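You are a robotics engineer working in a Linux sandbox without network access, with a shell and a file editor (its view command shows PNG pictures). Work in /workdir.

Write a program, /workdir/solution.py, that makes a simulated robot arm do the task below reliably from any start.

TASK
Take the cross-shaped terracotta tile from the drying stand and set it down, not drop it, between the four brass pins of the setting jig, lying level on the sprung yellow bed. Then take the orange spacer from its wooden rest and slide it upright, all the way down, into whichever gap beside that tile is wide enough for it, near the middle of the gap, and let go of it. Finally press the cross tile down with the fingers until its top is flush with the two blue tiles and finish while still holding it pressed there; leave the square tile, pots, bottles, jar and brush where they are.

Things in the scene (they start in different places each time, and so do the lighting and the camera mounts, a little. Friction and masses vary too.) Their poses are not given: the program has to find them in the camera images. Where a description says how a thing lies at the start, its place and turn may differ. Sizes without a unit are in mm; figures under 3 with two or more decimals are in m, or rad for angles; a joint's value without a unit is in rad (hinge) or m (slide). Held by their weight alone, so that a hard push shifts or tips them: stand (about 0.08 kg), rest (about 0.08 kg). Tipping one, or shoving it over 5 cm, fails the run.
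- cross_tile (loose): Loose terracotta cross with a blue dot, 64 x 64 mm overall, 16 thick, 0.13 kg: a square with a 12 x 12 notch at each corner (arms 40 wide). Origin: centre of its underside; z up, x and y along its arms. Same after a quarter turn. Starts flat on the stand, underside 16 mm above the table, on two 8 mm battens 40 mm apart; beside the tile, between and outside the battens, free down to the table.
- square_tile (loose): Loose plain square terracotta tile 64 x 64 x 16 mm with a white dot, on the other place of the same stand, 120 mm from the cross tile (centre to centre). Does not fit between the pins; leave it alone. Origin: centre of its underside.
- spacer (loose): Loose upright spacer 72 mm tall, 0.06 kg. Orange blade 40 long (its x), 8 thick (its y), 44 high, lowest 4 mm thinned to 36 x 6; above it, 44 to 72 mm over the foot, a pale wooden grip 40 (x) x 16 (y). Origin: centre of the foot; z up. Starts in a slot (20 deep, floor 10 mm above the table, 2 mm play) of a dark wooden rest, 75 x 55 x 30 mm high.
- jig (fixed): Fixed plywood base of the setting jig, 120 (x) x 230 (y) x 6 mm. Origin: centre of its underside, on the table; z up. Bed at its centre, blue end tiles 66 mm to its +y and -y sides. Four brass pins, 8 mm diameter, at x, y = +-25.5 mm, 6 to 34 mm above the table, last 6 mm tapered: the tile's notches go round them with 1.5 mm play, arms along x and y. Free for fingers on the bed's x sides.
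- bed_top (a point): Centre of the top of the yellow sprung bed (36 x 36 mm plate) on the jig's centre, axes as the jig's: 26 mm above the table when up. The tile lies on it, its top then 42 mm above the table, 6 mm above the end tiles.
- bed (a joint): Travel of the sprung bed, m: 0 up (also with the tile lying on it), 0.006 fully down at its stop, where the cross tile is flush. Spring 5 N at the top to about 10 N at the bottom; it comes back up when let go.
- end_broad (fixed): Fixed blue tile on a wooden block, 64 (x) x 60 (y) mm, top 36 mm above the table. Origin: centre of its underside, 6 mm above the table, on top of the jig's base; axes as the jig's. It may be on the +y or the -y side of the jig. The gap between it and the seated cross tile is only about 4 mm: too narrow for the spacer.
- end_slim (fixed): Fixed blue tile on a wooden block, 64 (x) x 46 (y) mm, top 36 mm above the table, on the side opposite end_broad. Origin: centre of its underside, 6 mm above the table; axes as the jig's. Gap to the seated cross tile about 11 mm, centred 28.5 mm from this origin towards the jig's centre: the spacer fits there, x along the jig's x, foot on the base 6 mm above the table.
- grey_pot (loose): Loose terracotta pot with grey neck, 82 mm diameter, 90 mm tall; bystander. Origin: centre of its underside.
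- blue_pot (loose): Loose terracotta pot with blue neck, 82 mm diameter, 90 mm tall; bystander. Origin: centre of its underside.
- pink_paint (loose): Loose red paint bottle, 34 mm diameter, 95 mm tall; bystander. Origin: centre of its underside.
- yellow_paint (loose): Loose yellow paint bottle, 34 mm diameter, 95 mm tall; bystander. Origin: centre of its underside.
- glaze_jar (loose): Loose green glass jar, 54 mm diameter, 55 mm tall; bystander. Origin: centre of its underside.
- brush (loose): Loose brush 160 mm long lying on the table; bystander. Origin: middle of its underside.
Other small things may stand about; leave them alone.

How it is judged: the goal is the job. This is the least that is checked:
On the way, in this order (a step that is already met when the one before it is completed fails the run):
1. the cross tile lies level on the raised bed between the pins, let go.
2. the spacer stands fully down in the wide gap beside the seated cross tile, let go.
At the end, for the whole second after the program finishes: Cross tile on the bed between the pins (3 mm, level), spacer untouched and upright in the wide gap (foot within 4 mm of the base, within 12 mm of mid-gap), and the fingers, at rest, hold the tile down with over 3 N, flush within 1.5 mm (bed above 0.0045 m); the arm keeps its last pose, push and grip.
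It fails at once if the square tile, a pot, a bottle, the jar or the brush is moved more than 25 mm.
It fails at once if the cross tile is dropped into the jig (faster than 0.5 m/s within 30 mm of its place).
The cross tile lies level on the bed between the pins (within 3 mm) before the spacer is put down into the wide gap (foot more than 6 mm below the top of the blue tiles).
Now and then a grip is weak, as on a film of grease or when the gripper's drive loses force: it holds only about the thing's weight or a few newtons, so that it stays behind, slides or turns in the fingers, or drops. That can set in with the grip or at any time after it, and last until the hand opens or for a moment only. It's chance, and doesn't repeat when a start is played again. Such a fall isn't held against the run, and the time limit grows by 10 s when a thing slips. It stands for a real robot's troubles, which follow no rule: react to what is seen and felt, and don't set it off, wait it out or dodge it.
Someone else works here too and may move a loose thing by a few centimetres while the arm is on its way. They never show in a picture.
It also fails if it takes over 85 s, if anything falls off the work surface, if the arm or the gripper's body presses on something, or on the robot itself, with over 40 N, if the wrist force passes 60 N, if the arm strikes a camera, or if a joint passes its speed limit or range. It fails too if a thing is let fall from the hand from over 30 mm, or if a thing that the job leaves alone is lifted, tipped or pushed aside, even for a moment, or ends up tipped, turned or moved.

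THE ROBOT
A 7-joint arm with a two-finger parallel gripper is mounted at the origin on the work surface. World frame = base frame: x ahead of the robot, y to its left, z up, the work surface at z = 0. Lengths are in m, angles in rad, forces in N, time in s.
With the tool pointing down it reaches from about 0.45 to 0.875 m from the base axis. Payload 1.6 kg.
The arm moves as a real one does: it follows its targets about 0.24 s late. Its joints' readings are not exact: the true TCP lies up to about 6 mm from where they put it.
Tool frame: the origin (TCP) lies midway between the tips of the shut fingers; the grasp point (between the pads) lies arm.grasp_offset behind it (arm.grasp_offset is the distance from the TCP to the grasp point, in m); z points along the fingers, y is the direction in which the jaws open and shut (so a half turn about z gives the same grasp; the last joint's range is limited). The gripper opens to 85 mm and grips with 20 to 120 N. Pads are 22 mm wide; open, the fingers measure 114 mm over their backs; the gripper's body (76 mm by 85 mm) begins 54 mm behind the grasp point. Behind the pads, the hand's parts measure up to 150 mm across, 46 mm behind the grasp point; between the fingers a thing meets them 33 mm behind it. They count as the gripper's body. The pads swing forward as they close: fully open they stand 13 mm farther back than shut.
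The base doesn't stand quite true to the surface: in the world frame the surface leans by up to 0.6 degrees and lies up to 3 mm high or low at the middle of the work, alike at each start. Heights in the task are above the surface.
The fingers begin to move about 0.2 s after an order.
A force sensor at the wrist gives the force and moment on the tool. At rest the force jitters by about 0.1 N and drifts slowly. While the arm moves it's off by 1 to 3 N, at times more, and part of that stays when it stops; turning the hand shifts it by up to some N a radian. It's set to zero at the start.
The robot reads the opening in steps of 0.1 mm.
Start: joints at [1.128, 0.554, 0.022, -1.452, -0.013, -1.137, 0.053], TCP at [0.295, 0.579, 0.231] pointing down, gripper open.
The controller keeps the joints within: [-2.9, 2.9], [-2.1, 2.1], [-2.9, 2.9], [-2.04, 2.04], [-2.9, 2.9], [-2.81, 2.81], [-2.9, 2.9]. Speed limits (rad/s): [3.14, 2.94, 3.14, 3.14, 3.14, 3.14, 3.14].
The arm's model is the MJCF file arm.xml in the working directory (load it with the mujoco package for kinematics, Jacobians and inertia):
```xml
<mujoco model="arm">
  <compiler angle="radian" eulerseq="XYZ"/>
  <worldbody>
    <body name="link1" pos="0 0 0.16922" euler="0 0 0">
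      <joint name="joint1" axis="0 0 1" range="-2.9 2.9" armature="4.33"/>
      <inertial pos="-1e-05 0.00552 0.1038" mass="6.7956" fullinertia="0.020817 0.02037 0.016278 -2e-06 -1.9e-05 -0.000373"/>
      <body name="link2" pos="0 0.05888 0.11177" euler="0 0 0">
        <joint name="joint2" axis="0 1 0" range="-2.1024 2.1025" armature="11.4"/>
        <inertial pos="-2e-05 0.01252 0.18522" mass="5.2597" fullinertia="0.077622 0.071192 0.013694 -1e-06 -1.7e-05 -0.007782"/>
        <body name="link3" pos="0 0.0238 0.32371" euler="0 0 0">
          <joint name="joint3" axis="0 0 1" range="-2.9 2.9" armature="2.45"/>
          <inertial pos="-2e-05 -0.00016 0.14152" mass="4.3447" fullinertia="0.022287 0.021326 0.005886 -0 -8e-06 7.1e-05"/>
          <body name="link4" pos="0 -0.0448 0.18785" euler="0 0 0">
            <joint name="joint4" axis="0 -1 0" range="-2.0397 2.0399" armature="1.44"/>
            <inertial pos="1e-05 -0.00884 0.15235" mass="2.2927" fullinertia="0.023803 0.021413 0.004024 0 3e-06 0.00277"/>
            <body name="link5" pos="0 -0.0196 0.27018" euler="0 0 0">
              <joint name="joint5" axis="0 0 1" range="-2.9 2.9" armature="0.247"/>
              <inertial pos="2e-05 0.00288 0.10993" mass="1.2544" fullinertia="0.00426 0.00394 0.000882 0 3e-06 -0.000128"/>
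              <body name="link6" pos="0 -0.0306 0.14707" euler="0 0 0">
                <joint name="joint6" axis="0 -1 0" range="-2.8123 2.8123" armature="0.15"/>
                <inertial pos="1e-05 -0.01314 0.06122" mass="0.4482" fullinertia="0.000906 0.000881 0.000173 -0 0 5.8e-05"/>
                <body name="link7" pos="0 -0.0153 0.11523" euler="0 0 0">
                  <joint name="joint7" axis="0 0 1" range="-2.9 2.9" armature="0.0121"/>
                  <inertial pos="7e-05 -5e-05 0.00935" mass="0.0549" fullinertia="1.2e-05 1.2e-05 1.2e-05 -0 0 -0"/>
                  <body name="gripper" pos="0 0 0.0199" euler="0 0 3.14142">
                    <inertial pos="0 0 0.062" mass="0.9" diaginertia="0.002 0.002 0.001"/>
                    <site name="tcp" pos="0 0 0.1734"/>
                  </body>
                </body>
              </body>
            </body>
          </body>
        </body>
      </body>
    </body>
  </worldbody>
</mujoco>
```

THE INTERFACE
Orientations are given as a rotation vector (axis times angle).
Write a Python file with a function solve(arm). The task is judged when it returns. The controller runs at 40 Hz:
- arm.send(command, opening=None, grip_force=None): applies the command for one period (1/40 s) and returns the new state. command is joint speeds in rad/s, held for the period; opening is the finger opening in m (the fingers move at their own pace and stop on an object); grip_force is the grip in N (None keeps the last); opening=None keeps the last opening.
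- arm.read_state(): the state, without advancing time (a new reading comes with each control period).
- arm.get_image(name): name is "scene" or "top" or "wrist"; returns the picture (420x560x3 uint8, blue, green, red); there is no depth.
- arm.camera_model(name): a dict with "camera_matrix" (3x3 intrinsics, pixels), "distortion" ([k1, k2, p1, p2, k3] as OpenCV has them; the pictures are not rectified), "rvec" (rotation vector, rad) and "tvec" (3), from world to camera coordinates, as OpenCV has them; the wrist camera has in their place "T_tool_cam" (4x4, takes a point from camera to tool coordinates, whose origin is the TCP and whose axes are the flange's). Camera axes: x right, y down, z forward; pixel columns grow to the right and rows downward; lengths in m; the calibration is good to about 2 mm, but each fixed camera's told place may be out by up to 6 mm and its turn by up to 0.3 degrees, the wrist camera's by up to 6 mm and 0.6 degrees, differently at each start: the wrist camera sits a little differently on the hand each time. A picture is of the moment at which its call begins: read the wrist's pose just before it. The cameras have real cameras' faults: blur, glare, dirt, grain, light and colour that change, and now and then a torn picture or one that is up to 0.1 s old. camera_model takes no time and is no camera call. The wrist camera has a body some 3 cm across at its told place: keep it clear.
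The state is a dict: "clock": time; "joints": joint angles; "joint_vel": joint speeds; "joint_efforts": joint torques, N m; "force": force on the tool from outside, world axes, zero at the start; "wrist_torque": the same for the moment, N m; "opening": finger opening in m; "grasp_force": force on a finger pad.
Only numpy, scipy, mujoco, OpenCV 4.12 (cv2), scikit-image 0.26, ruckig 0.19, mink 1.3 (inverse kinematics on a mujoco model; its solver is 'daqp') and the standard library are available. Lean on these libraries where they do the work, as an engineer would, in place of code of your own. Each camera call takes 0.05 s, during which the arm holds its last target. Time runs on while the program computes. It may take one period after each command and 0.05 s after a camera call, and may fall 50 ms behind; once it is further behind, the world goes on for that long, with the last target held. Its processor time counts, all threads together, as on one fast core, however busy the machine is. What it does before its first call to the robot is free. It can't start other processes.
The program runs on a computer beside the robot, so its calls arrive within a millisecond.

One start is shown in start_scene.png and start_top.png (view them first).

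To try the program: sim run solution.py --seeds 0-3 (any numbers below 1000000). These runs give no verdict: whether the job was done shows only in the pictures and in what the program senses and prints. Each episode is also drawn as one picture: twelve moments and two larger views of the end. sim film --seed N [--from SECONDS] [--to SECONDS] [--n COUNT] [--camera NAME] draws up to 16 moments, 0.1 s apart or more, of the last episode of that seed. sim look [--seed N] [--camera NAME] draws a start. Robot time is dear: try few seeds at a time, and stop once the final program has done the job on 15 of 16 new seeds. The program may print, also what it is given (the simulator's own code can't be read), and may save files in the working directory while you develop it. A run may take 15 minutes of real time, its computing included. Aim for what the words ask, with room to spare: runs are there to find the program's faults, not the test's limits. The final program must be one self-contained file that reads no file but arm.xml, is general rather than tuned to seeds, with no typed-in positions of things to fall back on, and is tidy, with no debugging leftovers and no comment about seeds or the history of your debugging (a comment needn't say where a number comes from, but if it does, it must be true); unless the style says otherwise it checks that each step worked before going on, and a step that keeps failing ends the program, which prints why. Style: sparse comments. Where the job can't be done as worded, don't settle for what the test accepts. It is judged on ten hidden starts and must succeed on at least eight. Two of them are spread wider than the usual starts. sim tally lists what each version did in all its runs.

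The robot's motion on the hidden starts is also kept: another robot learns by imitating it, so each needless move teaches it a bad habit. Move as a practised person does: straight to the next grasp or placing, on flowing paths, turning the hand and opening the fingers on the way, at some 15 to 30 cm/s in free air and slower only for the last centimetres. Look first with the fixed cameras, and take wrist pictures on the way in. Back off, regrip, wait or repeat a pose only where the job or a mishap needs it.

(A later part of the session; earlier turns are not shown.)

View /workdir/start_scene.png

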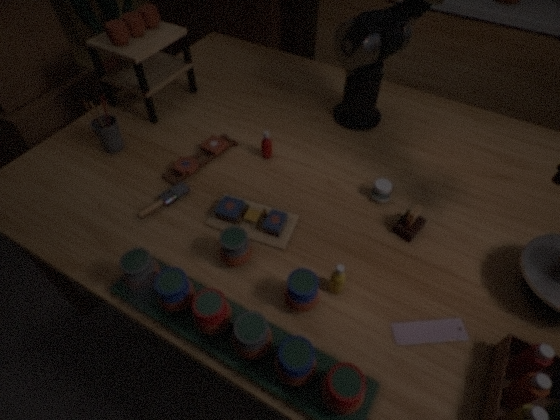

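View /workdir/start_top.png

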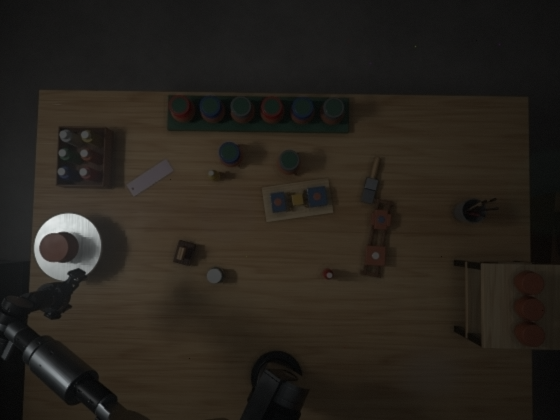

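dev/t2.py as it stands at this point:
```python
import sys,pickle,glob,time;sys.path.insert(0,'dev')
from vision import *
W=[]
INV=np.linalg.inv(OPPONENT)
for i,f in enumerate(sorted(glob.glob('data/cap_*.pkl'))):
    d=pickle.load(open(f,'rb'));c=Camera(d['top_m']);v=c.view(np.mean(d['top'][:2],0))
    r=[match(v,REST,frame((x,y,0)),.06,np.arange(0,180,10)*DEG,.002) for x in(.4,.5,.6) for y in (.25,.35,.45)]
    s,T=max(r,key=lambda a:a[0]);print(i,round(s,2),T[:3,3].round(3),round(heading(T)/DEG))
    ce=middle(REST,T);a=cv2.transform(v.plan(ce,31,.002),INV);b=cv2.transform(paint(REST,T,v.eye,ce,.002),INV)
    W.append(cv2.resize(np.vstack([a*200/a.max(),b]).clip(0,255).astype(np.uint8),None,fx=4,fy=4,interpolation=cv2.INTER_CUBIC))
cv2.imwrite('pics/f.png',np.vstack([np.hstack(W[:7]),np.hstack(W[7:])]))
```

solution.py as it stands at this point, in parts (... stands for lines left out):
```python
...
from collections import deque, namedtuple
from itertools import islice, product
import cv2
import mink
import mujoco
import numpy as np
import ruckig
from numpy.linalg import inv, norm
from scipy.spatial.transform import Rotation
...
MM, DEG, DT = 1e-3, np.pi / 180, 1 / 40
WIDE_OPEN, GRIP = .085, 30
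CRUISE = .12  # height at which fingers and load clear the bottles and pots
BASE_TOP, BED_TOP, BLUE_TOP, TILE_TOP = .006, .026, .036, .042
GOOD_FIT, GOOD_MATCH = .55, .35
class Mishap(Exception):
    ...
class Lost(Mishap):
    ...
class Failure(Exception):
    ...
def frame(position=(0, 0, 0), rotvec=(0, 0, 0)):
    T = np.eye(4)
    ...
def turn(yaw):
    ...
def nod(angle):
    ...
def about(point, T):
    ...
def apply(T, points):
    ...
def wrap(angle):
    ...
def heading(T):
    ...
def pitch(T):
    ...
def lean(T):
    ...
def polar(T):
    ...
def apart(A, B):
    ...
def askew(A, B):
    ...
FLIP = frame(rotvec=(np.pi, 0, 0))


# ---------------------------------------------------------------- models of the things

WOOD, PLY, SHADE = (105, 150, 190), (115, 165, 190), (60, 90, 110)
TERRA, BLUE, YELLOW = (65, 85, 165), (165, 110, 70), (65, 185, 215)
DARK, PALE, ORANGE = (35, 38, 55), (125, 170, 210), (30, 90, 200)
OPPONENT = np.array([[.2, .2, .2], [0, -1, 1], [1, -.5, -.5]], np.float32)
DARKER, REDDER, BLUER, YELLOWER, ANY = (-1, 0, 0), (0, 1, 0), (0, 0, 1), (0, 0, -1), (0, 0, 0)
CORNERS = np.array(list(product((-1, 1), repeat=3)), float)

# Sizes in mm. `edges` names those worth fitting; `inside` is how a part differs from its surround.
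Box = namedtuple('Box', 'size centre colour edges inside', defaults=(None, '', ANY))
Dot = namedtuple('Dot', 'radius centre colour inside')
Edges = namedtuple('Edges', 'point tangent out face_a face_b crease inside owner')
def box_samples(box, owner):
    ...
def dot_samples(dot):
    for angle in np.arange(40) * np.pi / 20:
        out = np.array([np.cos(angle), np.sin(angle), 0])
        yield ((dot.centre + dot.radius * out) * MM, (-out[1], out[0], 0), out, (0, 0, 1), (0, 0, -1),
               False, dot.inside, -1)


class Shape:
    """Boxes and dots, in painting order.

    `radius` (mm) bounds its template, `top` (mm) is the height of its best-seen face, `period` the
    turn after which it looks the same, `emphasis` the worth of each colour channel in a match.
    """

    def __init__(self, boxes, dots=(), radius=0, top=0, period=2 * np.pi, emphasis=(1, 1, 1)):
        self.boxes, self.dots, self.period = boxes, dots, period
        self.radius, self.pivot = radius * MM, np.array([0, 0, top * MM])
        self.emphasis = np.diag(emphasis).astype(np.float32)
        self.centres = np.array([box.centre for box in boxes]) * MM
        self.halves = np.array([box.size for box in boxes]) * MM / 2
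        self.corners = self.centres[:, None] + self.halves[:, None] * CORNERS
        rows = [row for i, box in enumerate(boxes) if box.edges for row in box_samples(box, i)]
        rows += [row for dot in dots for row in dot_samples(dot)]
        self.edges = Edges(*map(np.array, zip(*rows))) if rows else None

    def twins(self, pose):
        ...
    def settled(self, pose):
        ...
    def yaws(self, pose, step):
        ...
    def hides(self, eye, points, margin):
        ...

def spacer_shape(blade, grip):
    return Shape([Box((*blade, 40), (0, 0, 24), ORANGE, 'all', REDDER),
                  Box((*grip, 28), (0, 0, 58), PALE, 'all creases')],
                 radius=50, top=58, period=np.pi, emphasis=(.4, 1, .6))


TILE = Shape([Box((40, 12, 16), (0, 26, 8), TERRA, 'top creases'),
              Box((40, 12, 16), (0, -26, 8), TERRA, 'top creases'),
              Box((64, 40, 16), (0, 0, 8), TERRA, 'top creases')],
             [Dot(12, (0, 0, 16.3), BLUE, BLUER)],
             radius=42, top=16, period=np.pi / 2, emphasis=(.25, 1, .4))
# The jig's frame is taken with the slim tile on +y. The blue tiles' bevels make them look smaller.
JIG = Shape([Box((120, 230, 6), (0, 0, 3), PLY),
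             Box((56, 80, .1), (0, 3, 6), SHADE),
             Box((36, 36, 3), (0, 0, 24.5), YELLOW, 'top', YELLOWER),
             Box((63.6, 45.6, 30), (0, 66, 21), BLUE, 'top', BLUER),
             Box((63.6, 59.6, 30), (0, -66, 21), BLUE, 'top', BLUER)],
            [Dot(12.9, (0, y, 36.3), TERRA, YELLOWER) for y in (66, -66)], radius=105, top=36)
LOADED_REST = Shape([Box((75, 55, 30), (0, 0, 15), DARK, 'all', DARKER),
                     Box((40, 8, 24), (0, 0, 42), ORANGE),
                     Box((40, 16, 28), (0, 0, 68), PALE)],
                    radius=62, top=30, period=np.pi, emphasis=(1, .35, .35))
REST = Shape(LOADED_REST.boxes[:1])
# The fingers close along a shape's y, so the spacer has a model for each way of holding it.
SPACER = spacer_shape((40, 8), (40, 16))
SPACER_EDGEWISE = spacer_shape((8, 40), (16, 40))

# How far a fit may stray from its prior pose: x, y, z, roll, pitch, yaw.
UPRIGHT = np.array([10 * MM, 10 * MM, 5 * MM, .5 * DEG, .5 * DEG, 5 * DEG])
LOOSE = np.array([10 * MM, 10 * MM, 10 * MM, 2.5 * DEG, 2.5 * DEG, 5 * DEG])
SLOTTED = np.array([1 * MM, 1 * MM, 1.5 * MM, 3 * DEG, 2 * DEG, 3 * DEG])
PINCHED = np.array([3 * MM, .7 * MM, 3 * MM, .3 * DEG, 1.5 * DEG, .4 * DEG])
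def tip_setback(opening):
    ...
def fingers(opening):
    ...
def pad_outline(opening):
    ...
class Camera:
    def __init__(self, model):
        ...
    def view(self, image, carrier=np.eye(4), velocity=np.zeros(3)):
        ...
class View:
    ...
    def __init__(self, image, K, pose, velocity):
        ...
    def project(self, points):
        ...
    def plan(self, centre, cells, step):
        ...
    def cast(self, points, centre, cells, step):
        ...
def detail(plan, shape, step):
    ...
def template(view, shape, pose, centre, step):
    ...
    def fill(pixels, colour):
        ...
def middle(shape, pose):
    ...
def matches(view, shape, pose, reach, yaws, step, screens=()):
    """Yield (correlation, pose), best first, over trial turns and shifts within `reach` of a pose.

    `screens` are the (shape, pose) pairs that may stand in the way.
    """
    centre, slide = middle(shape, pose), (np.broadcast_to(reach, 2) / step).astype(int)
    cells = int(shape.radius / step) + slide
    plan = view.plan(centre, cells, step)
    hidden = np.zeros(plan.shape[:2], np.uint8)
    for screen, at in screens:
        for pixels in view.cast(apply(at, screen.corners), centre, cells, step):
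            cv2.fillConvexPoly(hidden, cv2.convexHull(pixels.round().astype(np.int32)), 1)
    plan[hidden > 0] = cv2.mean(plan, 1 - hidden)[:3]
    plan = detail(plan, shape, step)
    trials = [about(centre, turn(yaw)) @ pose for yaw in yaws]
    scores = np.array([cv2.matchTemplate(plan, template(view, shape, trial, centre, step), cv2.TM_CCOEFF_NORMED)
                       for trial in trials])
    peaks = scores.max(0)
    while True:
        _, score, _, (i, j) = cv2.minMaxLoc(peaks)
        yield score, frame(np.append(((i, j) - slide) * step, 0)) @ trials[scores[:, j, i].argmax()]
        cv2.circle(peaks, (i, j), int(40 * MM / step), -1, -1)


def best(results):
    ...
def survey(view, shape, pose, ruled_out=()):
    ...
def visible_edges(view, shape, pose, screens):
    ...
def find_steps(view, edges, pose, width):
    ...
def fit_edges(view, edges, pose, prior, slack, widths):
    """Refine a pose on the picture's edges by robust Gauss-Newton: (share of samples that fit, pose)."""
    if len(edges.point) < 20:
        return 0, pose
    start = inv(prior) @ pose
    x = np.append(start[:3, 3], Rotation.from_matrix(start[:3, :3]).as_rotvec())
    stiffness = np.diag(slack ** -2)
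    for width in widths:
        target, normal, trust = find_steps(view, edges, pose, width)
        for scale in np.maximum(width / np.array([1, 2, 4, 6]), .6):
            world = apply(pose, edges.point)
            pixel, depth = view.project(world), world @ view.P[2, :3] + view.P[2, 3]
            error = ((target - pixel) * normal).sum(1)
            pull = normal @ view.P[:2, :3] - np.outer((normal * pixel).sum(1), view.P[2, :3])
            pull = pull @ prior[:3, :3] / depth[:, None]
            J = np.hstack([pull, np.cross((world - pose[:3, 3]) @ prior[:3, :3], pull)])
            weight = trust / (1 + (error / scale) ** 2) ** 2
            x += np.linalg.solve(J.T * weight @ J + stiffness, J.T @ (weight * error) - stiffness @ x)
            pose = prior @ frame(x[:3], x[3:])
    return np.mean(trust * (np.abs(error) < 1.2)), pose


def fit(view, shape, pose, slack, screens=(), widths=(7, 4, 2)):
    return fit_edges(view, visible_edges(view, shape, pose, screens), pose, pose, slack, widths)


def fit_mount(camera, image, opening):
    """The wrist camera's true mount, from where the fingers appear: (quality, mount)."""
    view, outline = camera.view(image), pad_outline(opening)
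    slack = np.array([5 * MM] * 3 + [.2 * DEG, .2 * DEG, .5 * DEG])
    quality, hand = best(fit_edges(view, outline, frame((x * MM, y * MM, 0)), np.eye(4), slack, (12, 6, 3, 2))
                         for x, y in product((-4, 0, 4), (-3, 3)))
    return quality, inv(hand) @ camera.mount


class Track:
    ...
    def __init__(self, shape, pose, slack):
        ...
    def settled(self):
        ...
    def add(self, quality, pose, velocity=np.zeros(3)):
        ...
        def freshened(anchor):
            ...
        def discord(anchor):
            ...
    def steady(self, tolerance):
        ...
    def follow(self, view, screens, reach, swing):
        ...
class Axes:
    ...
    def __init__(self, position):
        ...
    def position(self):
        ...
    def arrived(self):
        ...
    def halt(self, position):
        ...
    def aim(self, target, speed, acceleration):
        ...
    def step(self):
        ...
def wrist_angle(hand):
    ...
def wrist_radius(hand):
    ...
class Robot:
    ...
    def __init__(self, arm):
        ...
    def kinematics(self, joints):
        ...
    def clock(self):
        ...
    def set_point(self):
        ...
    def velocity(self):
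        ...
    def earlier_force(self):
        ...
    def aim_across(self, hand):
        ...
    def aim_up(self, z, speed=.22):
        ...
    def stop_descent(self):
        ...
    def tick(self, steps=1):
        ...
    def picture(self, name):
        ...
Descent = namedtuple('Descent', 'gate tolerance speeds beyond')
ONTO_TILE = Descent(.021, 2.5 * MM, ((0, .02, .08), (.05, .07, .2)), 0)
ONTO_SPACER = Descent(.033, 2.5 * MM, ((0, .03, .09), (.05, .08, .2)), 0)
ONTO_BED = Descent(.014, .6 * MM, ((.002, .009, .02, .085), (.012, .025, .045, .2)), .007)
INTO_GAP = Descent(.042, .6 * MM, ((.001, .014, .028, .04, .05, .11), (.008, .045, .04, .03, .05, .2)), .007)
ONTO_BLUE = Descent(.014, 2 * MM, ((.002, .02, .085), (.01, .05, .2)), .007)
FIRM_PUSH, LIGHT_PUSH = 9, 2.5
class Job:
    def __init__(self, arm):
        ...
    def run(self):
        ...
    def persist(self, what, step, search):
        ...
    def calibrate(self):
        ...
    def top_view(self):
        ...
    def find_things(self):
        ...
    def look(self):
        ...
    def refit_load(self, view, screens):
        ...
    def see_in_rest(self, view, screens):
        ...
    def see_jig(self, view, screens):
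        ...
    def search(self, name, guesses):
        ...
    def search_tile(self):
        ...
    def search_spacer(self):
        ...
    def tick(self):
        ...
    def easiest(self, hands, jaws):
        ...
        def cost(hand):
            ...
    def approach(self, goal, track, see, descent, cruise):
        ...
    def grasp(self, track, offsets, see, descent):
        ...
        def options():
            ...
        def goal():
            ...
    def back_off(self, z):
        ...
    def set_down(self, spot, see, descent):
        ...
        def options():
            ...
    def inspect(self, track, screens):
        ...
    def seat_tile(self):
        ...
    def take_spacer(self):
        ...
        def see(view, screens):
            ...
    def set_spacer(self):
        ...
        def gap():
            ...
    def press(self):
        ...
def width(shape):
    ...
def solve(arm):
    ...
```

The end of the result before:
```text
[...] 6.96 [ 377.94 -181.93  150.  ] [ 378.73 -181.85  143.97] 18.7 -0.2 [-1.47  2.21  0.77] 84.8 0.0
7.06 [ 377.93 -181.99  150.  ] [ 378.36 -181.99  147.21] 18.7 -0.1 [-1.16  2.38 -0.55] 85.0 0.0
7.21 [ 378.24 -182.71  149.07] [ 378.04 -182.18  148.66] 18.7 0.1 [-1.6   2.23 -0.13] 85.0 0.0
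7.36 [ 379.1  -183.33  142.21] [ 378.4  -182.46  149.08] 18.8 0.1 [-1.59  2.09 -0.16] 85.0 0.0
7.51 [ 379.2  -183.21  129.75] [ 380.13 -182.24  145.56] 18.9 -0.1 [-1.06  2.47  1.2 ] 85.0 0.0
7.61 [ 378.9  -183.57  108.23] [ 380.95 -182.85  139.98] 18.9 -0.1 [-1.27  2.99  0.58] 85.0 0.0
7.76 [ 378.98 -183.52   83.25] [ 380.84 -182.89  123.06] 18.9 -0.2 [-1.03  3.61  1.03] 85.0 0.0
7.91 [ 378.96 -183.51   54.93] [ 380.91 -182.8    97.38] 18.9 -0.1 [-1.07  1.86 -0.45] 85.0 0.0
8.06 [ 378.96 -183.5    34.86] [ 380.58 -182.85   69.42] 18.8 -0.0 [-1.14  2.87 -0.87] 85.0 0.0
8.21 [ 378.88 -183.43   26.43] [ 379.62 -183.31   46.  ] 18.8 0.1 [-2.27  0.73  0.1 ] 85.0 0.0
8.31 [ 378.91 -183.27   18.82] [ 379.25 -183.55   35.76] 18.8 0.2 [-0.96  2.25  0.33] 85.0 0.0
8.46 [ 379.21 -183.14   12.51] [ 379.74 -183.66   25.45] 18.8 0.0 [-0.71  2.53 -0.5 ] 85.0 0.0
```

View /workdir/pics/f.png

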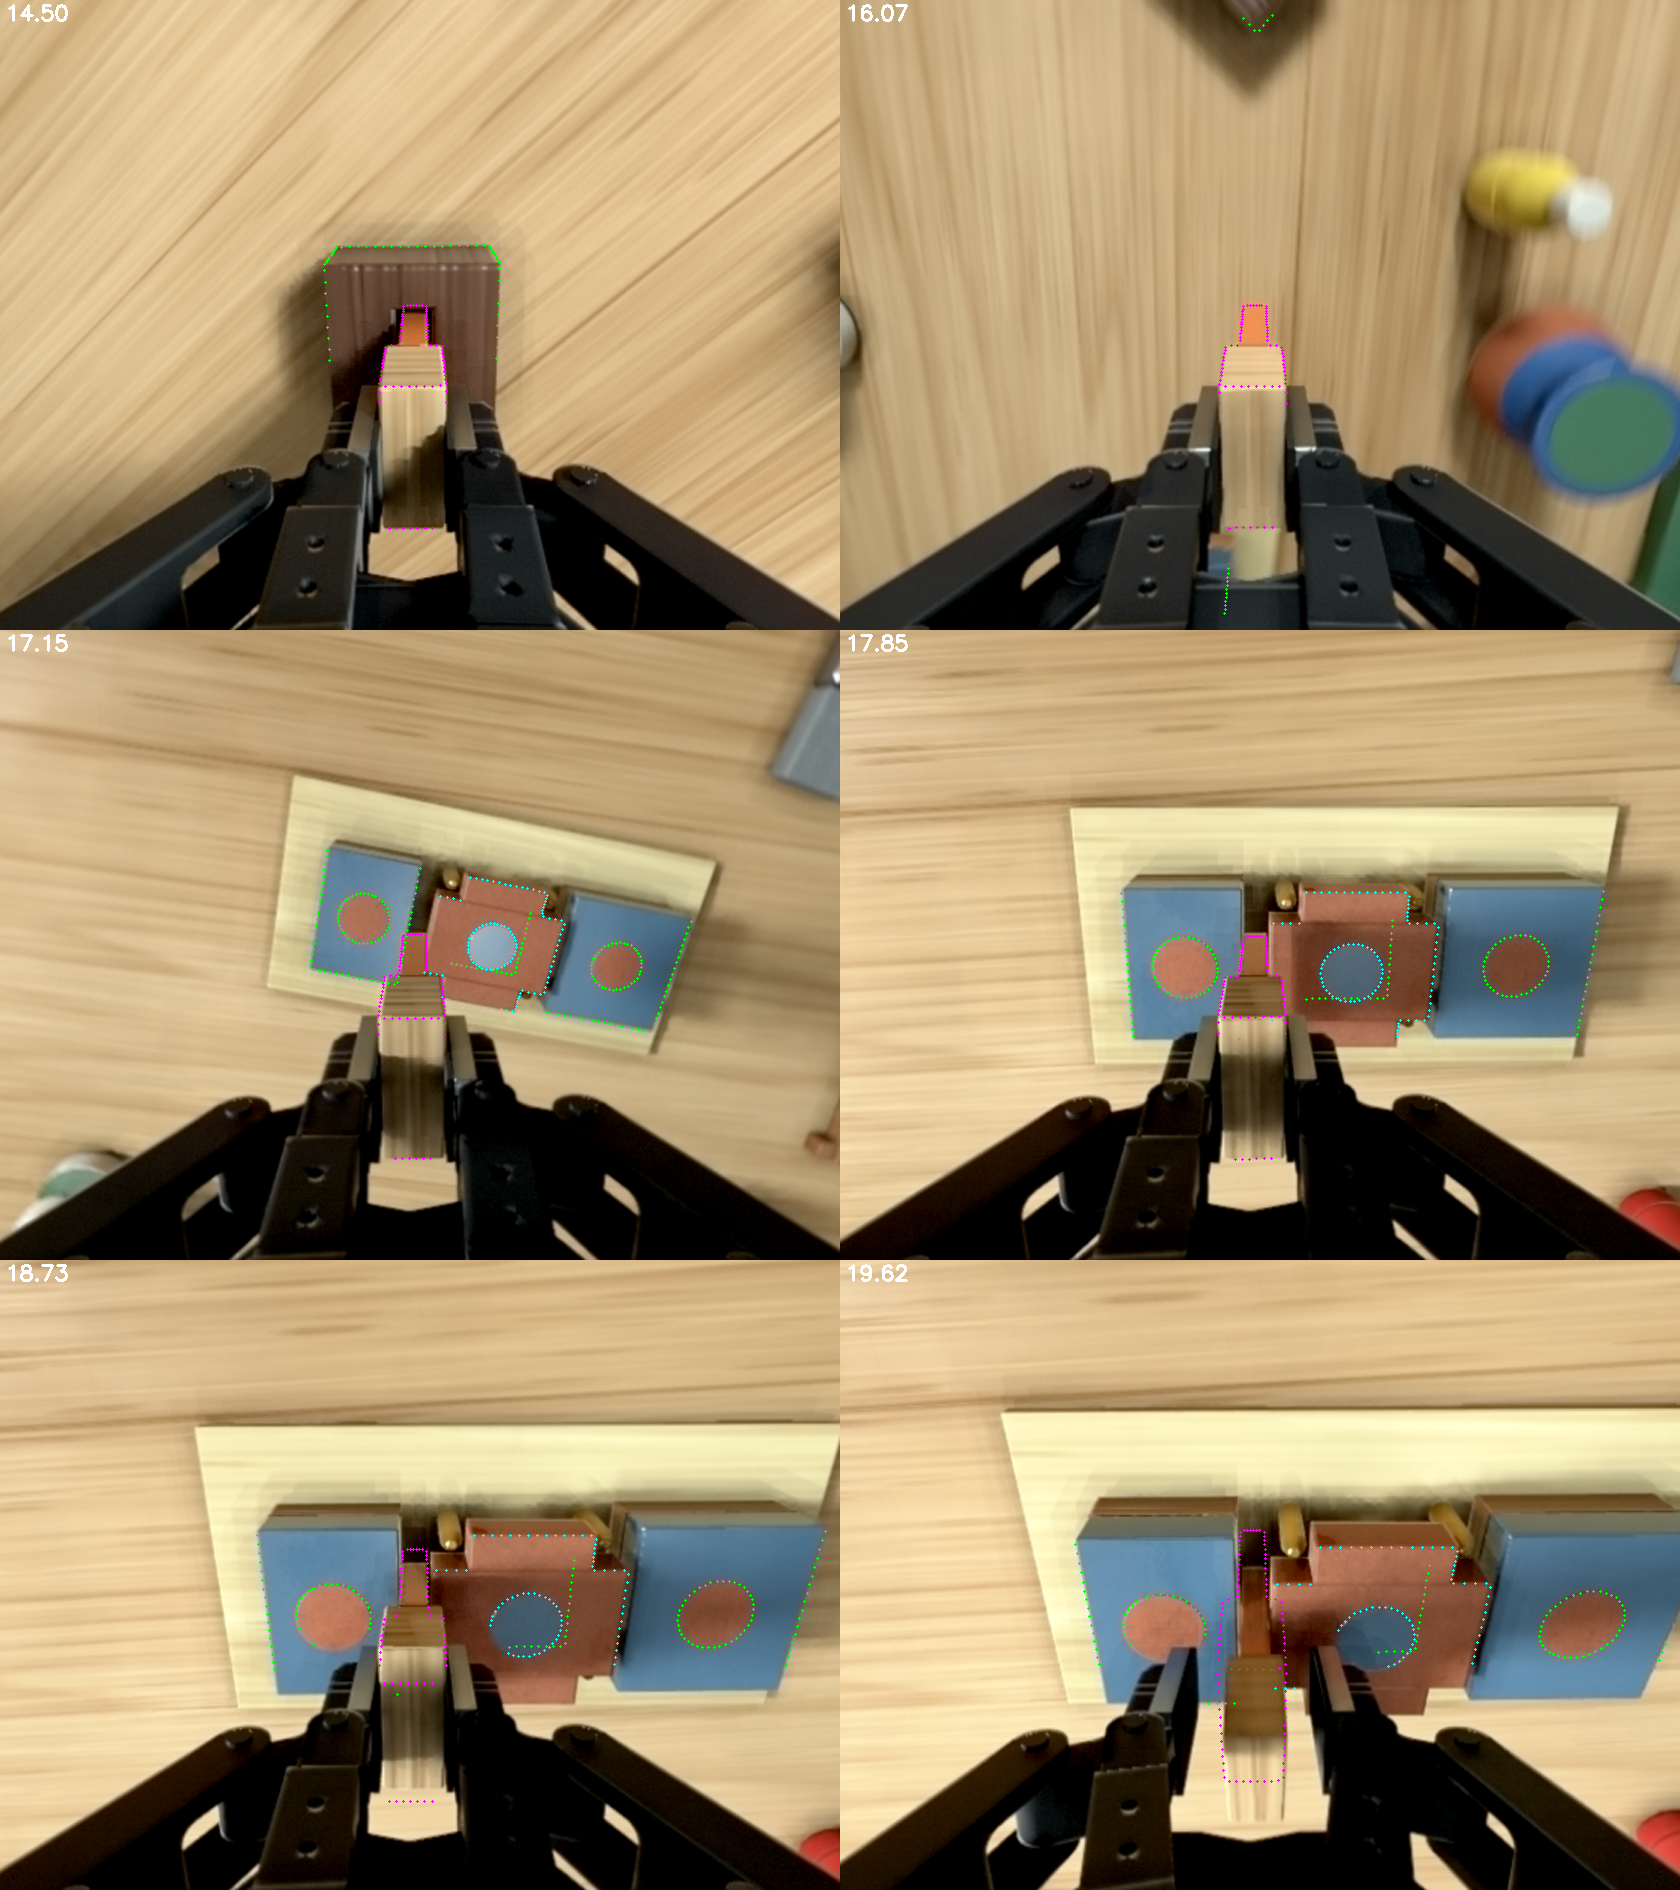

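```bash
cd /workdir; python - <<'E'
s=open('dev/main.py').read()
s=s.replace("""    return np.mean(trust * (np.abs(error) < 1.2)), pose
""","""    fits, steep = trust * (np.abs(error) < 1.2), np.abs(normal[:, 0]) > .7
    return min(fits[group].mean() for group in (steep, ~steep) if group.sum() > 5), pose
""").replace("""robust Gauss-Newton: (share of samples that fit, pose).\"\"\"""","""robust Gauss-Newton: (quality, pose).

    The quality is the share of samples that fit, on the steep or on the flat edges, whichever is lower.
    \"\"\"""")
open('dev/main.py','w').write(s)
E
cat > dev/t7.py <<'E'
import sys,pickle,glob;sys.path.insert(0,'dev')
from main import *
from multiprocessing import Pool
TIGHT=np.array([.5*MM,.7*MM,.25*MM,.3*DEG,.5*DEG,.4*DEG])
SQ=Shape([Box((64,64,16),(0,0,8),TERRA,'top')],[Dot(12,(0,0,16.3),(215,225,230),ANY)],radius=42,top=16,period=np.pi/2,emphasis=(.25,1,.4))
def run(f):
    d=pickle.load(open(f,'rb'));c=Camera(d['m']);P=d['pics'];A=None;Q=[];F=[];R={};M=[]
    for p,nx in zip(P,P[1:]):
        c.mount=p['mount'];v=c.view(p['im'],p['hand']);scr=[(fingers(p['op']),p['hand'])];po=nx['poses']
        if p['held'] is not None and p['op']<.03:
            if A is None: A=frame((p['held'][0,3],0,p['held'][2,3]-.0005))
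            Q.append(fit(v,SPACER,p['hand']@A,TIGHT,scr,(4,2))[0])
            F.append([fit(v,SPACER,p['hand']@s@A,TIGHT,scr,(4,2))[0] for s in(frame((0,0,-.004)),frame((0,0,.006)),about((0,0,.012),nod(.12)),about((0,0,.012),nod(-.12)))])
            if apart(p['hand'],po['jig'])<.05:R.setdefault('JS',[]).append(fit(v,JIG,po['jig'],UPRIGHT,scr+[(SPACER,p['hand']@A),(TILE,po['jig']@frame((0,0,.026)))])[0])
        elif p['held'] is not None:
            R.setdefault('T',[]).append(fit(v,TILE,p['hand']@p['held'],PINCHED,scr)[0])
            if apart(p['hand'],po['jig'])<.02:
                R.setdefault('JT',[]).append(fit(v,JIG,po['jig'],UPRIGHT,scr+[(TILE,p['hand']@p['held'])])[0])
                R.setdefault('Jflip',[]).append(fit(v,JIG,po['jig']@turn(np.pi),UPRIGHT,scr+[(TILE,p['hand']@p['held'])])[0])
        elif apart(p['hand'],po['rest'])<.02:
            q,T=fit(v,LOADED_REST,po['rest'],UPRIGHT,scr);R.setdefault('R',[]).append(q);R.setdefault('SR',[]).append(fit(v,SPACER,T@frame((0,0,.01)),SLOTTED,scr+[(REST,T)])[0])
        elif apart(p['hand'],po['tile'])<.03 and p['t']<7:
            R.setdefault('T0',[]).append(fit(v,TILE,po['tile'],LOOSE,scr)[0])
            if not M:
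                for s,T in islice(matches(v,TILE,TILE.settled(po['tile']),.14,TILE.yaws(np.eye(4),10*DEG),.003,scr),2):
                    M.append((round(s,2),round(next(matches(v,SQ,T,.006,TILE.yaws(T,15*DEG),.003,scr))[0],2),round(apart(T,po['tile']),2)))
    o=f+' true '+' '.join('%.0f'%(q*10) for q in Q)+'\n   wrong '+' '.join('%.0f'%(q*10) for q in np.max(F,1))+'\n   '
    return o+' '.join('%s %.2f/%.2f'%(k,np.min(v),np.median(v)) for k,v in R.items())+str(M)
for r in Pool(4).map(run,sorted(glob.glob('data/r22[126]*.pkl'))):print(r)
E
python dev/t7.py
```

```text
data/r22161586151.pkl true 6 10 5 8 8 8 8 7 7 7 7 6 6
   wrong 7 7 4 6 6 5 5 7 5 5 5 5 4
   T0 0.91/0.97 T 0.79/0.87 JT 0.81/0.93 Jflip 0.38/0.46 R 0.74/0.78 SR 0.70/0.85 JS 1.00/1.00[(0.94, 0.81, np.float64(0.0)), (0.73, 0.85, np.float64(0.12))]
data/r22166912421.pkl true 7 6 8 7 7 8 7 8 8 9 10 10 9 10
   wrong 8 8 7 7 6 7 6 6 7 6 6 7 6 7
   T0 0.86/0.91 T 0.88/0.95 JT 0.79/0.88 Jflip 0.21/0.45 R 0.43/0.58 SR 0.75/0.78 JS 0.96/1.00[(0.93, 0.83, np.float64(0.0)), (0.73, 0.83, np.float64(0.12))]
data/r22169036746.pkl true 6 6 6 8 7 8 7 5 5 3 7 7 6 5 5 4 5 4
   wrong 5 5 6 7 5 6 6 5 5 4 7 8 7 6 6 6 6 6
   T0 0.80/0.88 T 0.80/0.89 JT 0.75/0.94 Jflip 0.35/0.41 R 0.71/0.72 SR 0.75/0.78 JS 0.68/0.91[(0.92, 0.81, np.float64(0.0)), (0.79, 0.86, np.float64(0.12))]
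data/r22169119508.pkl true 6 6 5 8 8 7 7 8 8 7 6 6 6 6
   wrong 5 6 5 7 6 6 6 6 5 5 5 5 3 4
   T0 0.77/0.96 T 0.79/0.91 JT 0.94/0.98 Jflip 0.34/0.35 R 0.77/0.86 SR 0.51/0.66 JS 0.90/0.90[(0.93, 0.82, np.float64(0.0)), (0.77, 0.83, np.float64(0.12))]
data/r22220056188.pkl true 8 6 5 8 9 8 8 6 7 8 8 7 7
   wrong 5 5 5 6 6 4 6 6 7 7 5 5 5
   T0 0.69/0.97 T 0.49/0.89 JT 0.62/0.75 Jflip 0.35/0.40 R 0.61/0.62 SR 0.81/0.81 JS 1.00/1.00[(0.95, 0.84, np.float64(0.0)), (0.73, 0.84, np.float64(0.12))]
data/r22223178523.pkl true 8 9 7 8 8 9 8 7 7 6 6 5
   wrong 6 5 5 6 6 5 5 5 5 5 6 5
   T0 0.95/0.98 T 0.63/0.90 JT 0.72/0.76 Jflip 0.35/0.49 R 0.87/0.93 SR 0.64/0.86 JS 0.95/1.00[(0.9, 0.8, np.float64(0.0)), (0.54, 0.65, np.float64(0.12))]
data/r22227598692.pkl true 6 7 6 7 9 7 8 7 6 6 8
   wrong 3 4 5 5 4 5 5 4 5 5 4
   T0 0.91/0.91 T 0.75/0.86 JT 0.87/0.91 Jflip 0.40/0.45 R 0.36/0.58 SR 0.26/0.52 JS 1.00/1.00[(0.92, 0.81, np.float64(0.0)), (0.6, 0.66, np.float64(0.12))]
data/r22228274210.pkl true 4 8 6 7 7 8 8 8 8 6 5 5 6
   wrong 6 6 4 5 5 6 5 5 5 6 4 5 5
   T0 0.73/0.85 T 0.79/0.89 JT 0.80/0.91 Jflip 0.37/0.46 R 0.45/0.74 SR 0.59/0.74 JS 0.92/0.94[(0.95, 0.83, np.float64(0.0)), (0.82, 0.83, np.float64(0.12))]
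data/r22640487624.pkl true 7 6 5 8 9 7 7 6 7 8 8 7 7 7 7 7 6 5 5 5 5
   wrong 6 6 5 6 5 6 6 6 7 7 6 6 5 5 5 5 6 5 5 5 5
   T0 0.77/0.89 T 0.82/0.92 JT 0.64/0.77 Jflip 0.34/0.38 R 0.57/0.63 SR 0.79/0.83 JS 1.00/1.00[(0.95, 0.83, np.float64(0.0)), (0.74, 0.83, np.float64(0.12))]
data/r22642571562.pkl true 5 5 4 8 8 8 8 4 8 6 7 8 8 7 7 7 7 7 5
   wrong 5 5 5 6 4 5 6 5 5 7 6 7 7 6 7 6 6 7 5
   T0 0.76/0.89 T 0.74/0.83 JT 0.78/0.89 Jflip 0.32/0.37 R 0.66/0.72 SR 0.61/0.76 JS 0.95/1.00[(0.92, 0.81, np.float64(0.0)), (0.74, 0.78, np.float64(0.12))]
data/r22647109761.pkl true 6 6 6 8 8 9 7 6 7 7 8 6 7 7 6 6 8
   wrong 4 5 7 7 7 7 5 4 5 4 6 5 5 6 6 7 7
   T0 0.81/0.86 T 0.77/0.84 JT 0.86/0.96 Jflip 0.37/0.44 R 0.36/0.39 SR 0.48/0.65 JS 0.96/1.00[(0.92, 0.83, np.float64(0.0)), (0.62, 0.68, np.float64(0.12))]
data/r22655279046.pkl true 5 6 5 7 6 7 7 6 4 3 4 3 4 5 4 4 3 4 4 4 4
   wrong 4 4 3 5 7 5 4 4 4 4 4 4 4 4 4 4 6 6 5 4 6
   T0 0.90/0.97 T 0.11/0.90 JT 0.83/0.90 Jflip 0.28/0.39 R 0.82/0.89 SR 0.61/0.69 JS 0.94/1.00[(0.94, 0.82, np.float64(0.0)), (0.77, 0.85, np.float64(0.12))]
```

```bash
cd /workdir; python - <<'E'
s=open('dev/main.py').read()
def rep(a,b):
    global s
    assert s.count(a)==1,(s.count(a),a); s=s.replace(a,b)
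rep("""    fits, steep = trust * (np.abs(error) < 1.2), np.abs(normal[:, 0]) > .7
    return min(fits[group].mean() for group in (steep, ~steep) if group.sum() > 5), pose
""","""    return np.mean(trust * (np.abs(error) < 1.2)), pose
""")
rep("""robust Gauss-Newton: (quality, pose).

    The quality is the share of samples that fit, on the steep or on the flat edges, whichever is lower.
    \"\"\"""","""robust Gauss-Newton: (share of samples that fit, pose).\"\"\"""")
rep("""`emphasis` the worth of each colour channel in a match.
""","""`emphasis` the worth of each colour channel in a match, and
    `rival` a look-alike that it must not be taken for.
""")
rep("""emphasis=(1, 1, 1)):
        self.boxes, self.dots, self.period = boxes, dots, period
""","""emphasis=(1, 1, 1), rival=None):
        self.boxes, self.dots, self.period, self.rival = boxes, dots, period, rival
""")
rep("DARK, PALE, ORANGE = (35, 38, 55), (125, 170, 210), (30, 90, 200)","DARK, PALE, ORANGE, WHITE = (35, 38, 55), (125, 170, 210), (30, 90, 200), (215, 225, 230)")
rep("TILE = Shape([Box((40, 12","""SQUARE_TILE = Shape([Box((64, 64, 16), (0, 0, 8), TERRA)], [Dot(12, (0, 0, 16.3), WHITE, ANY)],
                    radius=42, emphasis=(.25, 1, .4))
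TILE = Shape([Box((40, 12""")
rep("top=16, period=np.pi / 2, emphasis=(.25, 1, .4))","top=16, period=np.pi / 2, emphasis=(.25, 1, .4), rival=SQUARE_TILE)")
a=s.index("LOADED_REST = ");b=s.index("# The fingers close along")
s=s[:a]+"""REST = Shape([Box((75, 55, 30), (0, 0, 15), DARK, 'all', DARKER)], radius=62, emphasis=(1, .35, .35))
LOADED_REST = Shape(REST.boxes + [Box((40, 8, 24), (0, 0, 42), ORANGE), Box((40, 16, 28), (0, 0, 68), PALE)],
                    radius=62, top=30, period=np.pi, emphasis=(1, .35, .35), rival=REST)
"""+s[b:]
rep("""        yield score, frame(np.append(((i, j) - slide) * step, 0)) @ trials[scores[:, j, i].argmax()]
""","""        trial = trials[scores[:, j, i].argmax()]
        if shape.rival:
            other = template(view, shape.rival, trial, centre, step)
            patch = plan[j:j + len(other), i:i + len(other)]
            margin = score - cv2.matchTemplate(patch, other, cv2.TM_CCOEFF_NORMED).item()
            log('rival', shape, score, margin)
            score *= margin > .04
        yield score, frame(np.append(((i, j) - slide) * step, 0)) @ trial
""")
rep("def fit_mount(","""def spacer_rise(view, shape, pose):
    \"\"\"How far the line between a spacer's blade and grip lies above where `pose` has it, if it is seen.\"\"\"
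    rises = np.arange(-28, 22, .5) * MM
    x = np.copysign(shape.halves[1, 0], apply(inv(pose), view.eye)[0])
    points = np.array([(x, y, 44 * MM + rise) for y in (-1.5 * MM, 0, 1.5 * MM) for rise in rises])
    pixels = view.project(apply(pose, points)).reshape(3, -1, 2).astype(np.float32)
    colour = cv2.remap(view.image, pixels, None, cv2.INTER_LINEAR).mean(0)
    redness = colour[:, 1] / (colour[:, 0] + 6)
    drop = np.convolve(redness, np.repeat([-1, 0, 1], [6, 1, 6]) / 6, 'valid')
    log('rise', drop.max(), rises[6 + drop.argmax()] / MM)
    return rises[6 + drop.argmax()] if drop.max() > .12 else None


def fit_mount(""")
open('dev/main.py','w').write(s)
E
cat > dev/t8.py <<'E'
import sys,pickle,glob;sys.path.insert(0,'dev')
from main import *
import main
L=[];main.log=lambda *a:L.append(a)
for f in sorted(glob.glob('data/r22[126]*.pkl')):
    d=pickle.load(open(f,'rb'));c=Camera(d['m']);P=d['pics'];A=None;L.clear();M=[]
    for p,nx in zip(P,P[1:]+P[-1:]):
        c.mount=p['mount'];v=c.view(p['im'],p['hand'])
        if p['held'] is not None and p['op']<.03:
            if A is None: A=frame((p['held'][0,3],0,p['held'][2,3]))
            spacer_rise(v,SPACER,p['hand']@A)
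        elif A is not None: spacer_rise(v,SPACER,SPACER.settled(p['hand']@A))
    print(' '.join('%.2f:%.1f'%l[1:] for l in L))
for f in sorted(glob.glob('data/cap_*.pkl')):
    d=pickle.load(open(f,'rb'));v=Camera(d['top_m']).view(np.mean(d['top'][:2],0));o=[]
    for sh,z in((TILE,.016),(LOADED_REST,0)):
        L.clear();s,T=survey(v,sh,frame((0,0,z)));o+=[(T[:2,3]*1e3).round(),'fine',['%.2f/%.2f'%l[2:] for l in L[12:]]]
    print(*o)
E
python dev/t8.py
```

```text
0.86:2.0 0.89:1.5 0.73:2.0 0.82:2.0 0.74:2.0 0.71:2.5 0.77:2.0 0.88:2.0 0.79:2.0 0.79:2.0 0.83:2.0 0.81:2.0 0.78:2.0 0.35:2.5 0.34:2.5
0.96:1.5 0.89:1.0 0.60:1.5 0.62:1.5 0.57:2.0 0.51:1.0 0.48:1.0 0.49:1.0 0.50:0.5 0.49:0.5 0.46:0.0 0.46:0.0 0.46:-0.5 0.47:-0.5 0.44:-1.0 0.43:0.5
0.41:5.0 0.38:5.0 0.38:5.0 0.34:0.0 0.40:1.0 0.40:0.5 0.35:0.5 0.36:1.0 0.38:1.0 0.37:1.0 0.30:0.5 0.36:4.5 0.25:5.0 0.17:0.0 0.14:0.0 0.18:5.0 0.17:4.5 0.16:5.0 0.11:3.5 0.14:3.5
0.40:-2.0 0.30:-2.0 0.25:2.0 0.30:2.0 0.47:2.0 0.39:2.0 0.37:2.0 0.37:2.0 0.41:2.0 0.34:2.0 0.36:2.0 0.36:2.0 0.37:2.0 0.35:2.0 0.32:2.0 0.37:1.5
0.50:0.5 0.49:0.5 0.39:0.5 0.46:0.5 0.41:-0.5 0.41:0.5 0.42:1.0 0.39:1.0 0.36:1.0 0.27:2.0 0.24:3.5 0.22:3.0 0.23:3.5 0.21:2.0 0.43:1.5
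0.71:1.5 0.66:1.5 0.62:1.5 0.55:1.5 0.60:1.5 0.60:1.5 0.60:1.5 0.56:1.5 0.56:1.5 0.59:1.5 0.59:1.5 0.60:1.5 0.46:1.5 0.45:1.5
0.48:-0.5 0.48:0.0 0.30:0.5 0.36:0.0 0.30:0.0 0.27:-0.5 0.27:0.0 0.25:0.0 0.34:0.0 0.24:0.0 0.24:0.0 0.38:5.0 0.04:-16.0
0.50:1.5 0.48:1.5 0.50:1.5 0.56:2.0 0.51:1.5 0.48:1.5 0.46:1.5 0.44:1.5 0.40:1.5 0.43:1.5 0.38:1.5 0.40:1.5 0.47:1.5 0.46:1.5 0.47:1.5
0.56:1.5 0.48:1.0 0.43:1.5 0.51:1.5 0.47:1.5 0.48:1.5 0.50:1.5 0.49:1.5 0.51:2.0 0.52:2.0 0.48:2.5 0.51:3.0 0.46:3.0 0.46:2.5 0.45:3.0 0.46:2.5 0.49:3.0 0.43:3.0 0.44:3.0 0.39:3.0 0.40:3.0 0.20:6.5 0.23:-2.0
0.51:0.0 0.49:0.0 0.38:0.0 0.46:0.0 0.40:0.5 0.41:0.5 0.40:0.5 0.38:0.5 0.39:0.5 0.38:0.5 0.37:0.5 0.33:0.5 0.33:0.5 0.34:1.0 0.32:0.5 0.33:0.5 0.32:0.5 0.32:0.5 0.32:0.5 0.34:1.5 0.36:1.5
0.55:0.0 0.54:0.0 0.39:0.5 0.36:0.5 0.34:0.5 0.33:0.5 0.34:0.0 0.36:0.0 0.30:0.5 0.26:0.5 0.35:0.0 0.32:0.0 0.32:0.5 0.35:0.5 0.31:0.5 0.33:0.5 0.31:0.0 0.34:0.0 0.26:0.0
0.41:1.0 0.45:0.0 0.32:1.0 0.30:1.0 0.33:1.5 0.39:2.0 0.35:2.0 0.31:2.0 0.38:1.5 0.41:1.5 0.37:1.5 0.41:1.5 0.41:1.5 0.40:1.5 0.39:1.5 0.38:1.5 0.39:1.5 0.40:1.5 0.39:1.5 0.37:1.5 0.34:1.5 0.39:2.0 0.37:2.0
[ 617. -223.] fine ['0.87/0.07', '0.58/0.06', '0.41/0.06', '0.39/0.05'] [507. 360.] fine ['0.69/0.30', '0.44/0.04', '0.41/0.09', '0.33/0.13']
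[ 335. -262.] fine ['0.88/0.09', '0.50/0.05', '0.49/0.05', '0.40/0.09'] [485. 472.] fine ['0.70/0.34', '0.34/0.23', '0.26/0.02', '0.32/0.11']
[ 540. -375.] fine ['0.87/0.08', '0.56/0.08', '0.51/0.04', '0.51/0.04'] [557. 355.] fine ['0.67/0.26', '0.22/0.06', '0.35/0.09', '0.31/0.02']
[ 588. -290.] fine ['0.88/0.09', '0.62/0.07', '0.36/0.07', '0.79/-0.04'] [550. 395.] fine ['0.58/0.21', '0.45/0.22', '0.24/-0.07', '0.36/0.03']
[ 375. -385.] fine ['0.87/0.08', '0.61/0.04', '0.38/0.08', '0.77/0.02'] [517. 260.] fine ['0.79/0.26', '0.28/-0.04', '0.33/0.10', '0.34/0.13']
[ 498. -175.] fine ['0.87/0.09', '0.71/0.08', '0.42/0.06', '0.41/0.06'] [513. 402.] fine ['0.72/0.19', '0.42/0.20', '0.37/0.01', '0.38/0.02']
[ 390. -257.] fine ['0.86/0.08', '0.53/0.07', '0.36/0.11', '0.77/-0.04'] [582. 275.] fine ['0.75/0.29', '0.33/0.19', '0.38/0.06', '0.30/0.04']
[ 430. -330.] fine ['0.88/0.09', '0.56/0.04', '0.48/0.03', '0.38/0.06'] [408. 432.] fine ['0.72/0.23', '0.22/0.17', '0.28/0.14', '0.42/0.02']
[ 378. -185.] fine ['0.88/0.08', '0.88/0.08', '0.52/0.07', '0.43/0.05'] [510. 322.] fine ['0.82/0.29', '0.43/0.09', '0.35/0.11', '0.25/0.19']
[ 507. -362.] fine ['0.86/0.09', '0.57/0.05', '0.57/0.05', '0.49/0.10'] [587. 337.] fine ['0.70/0.20', '0.31/0.17', '0.25/0.06', '0.37/0.02']
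[ 537. -302.] fine ['0.88/0.11', '0.56/0.05', '0.57/0.05', '0.37/0.04'] [497. 237.] fine ['0.75/0.25', '0.36/0.07', '0.29/0.04', '0.25/0.01']
[ 325. -295.] fine ['0.86/0.05', '0.45/0.11', '0.81/-0.03', '0.39/-0.08'] [392. 377.] fine ['0.58/0.23', '0.47/0.04', '0.32/0.14', '0.40/0.07']
[ 423. -348.] fine ['0.87/0.08', '0.59/0.08', '0.37/0.08', '0.33/0.10'] [632. 245.] fine ['0.57/0.31', '0.32/0.07', '0.32/0.20', '0.33/0.21']
[ 402. -220.] fine ['0.87/0.11', '0.51/0.04', '0.39/0.07', '0.79/-0.01'] [555. 248.] fine ['0.62/0.26', '0.48/0.14', '0.33/0.19', '0.33/0.10']
```

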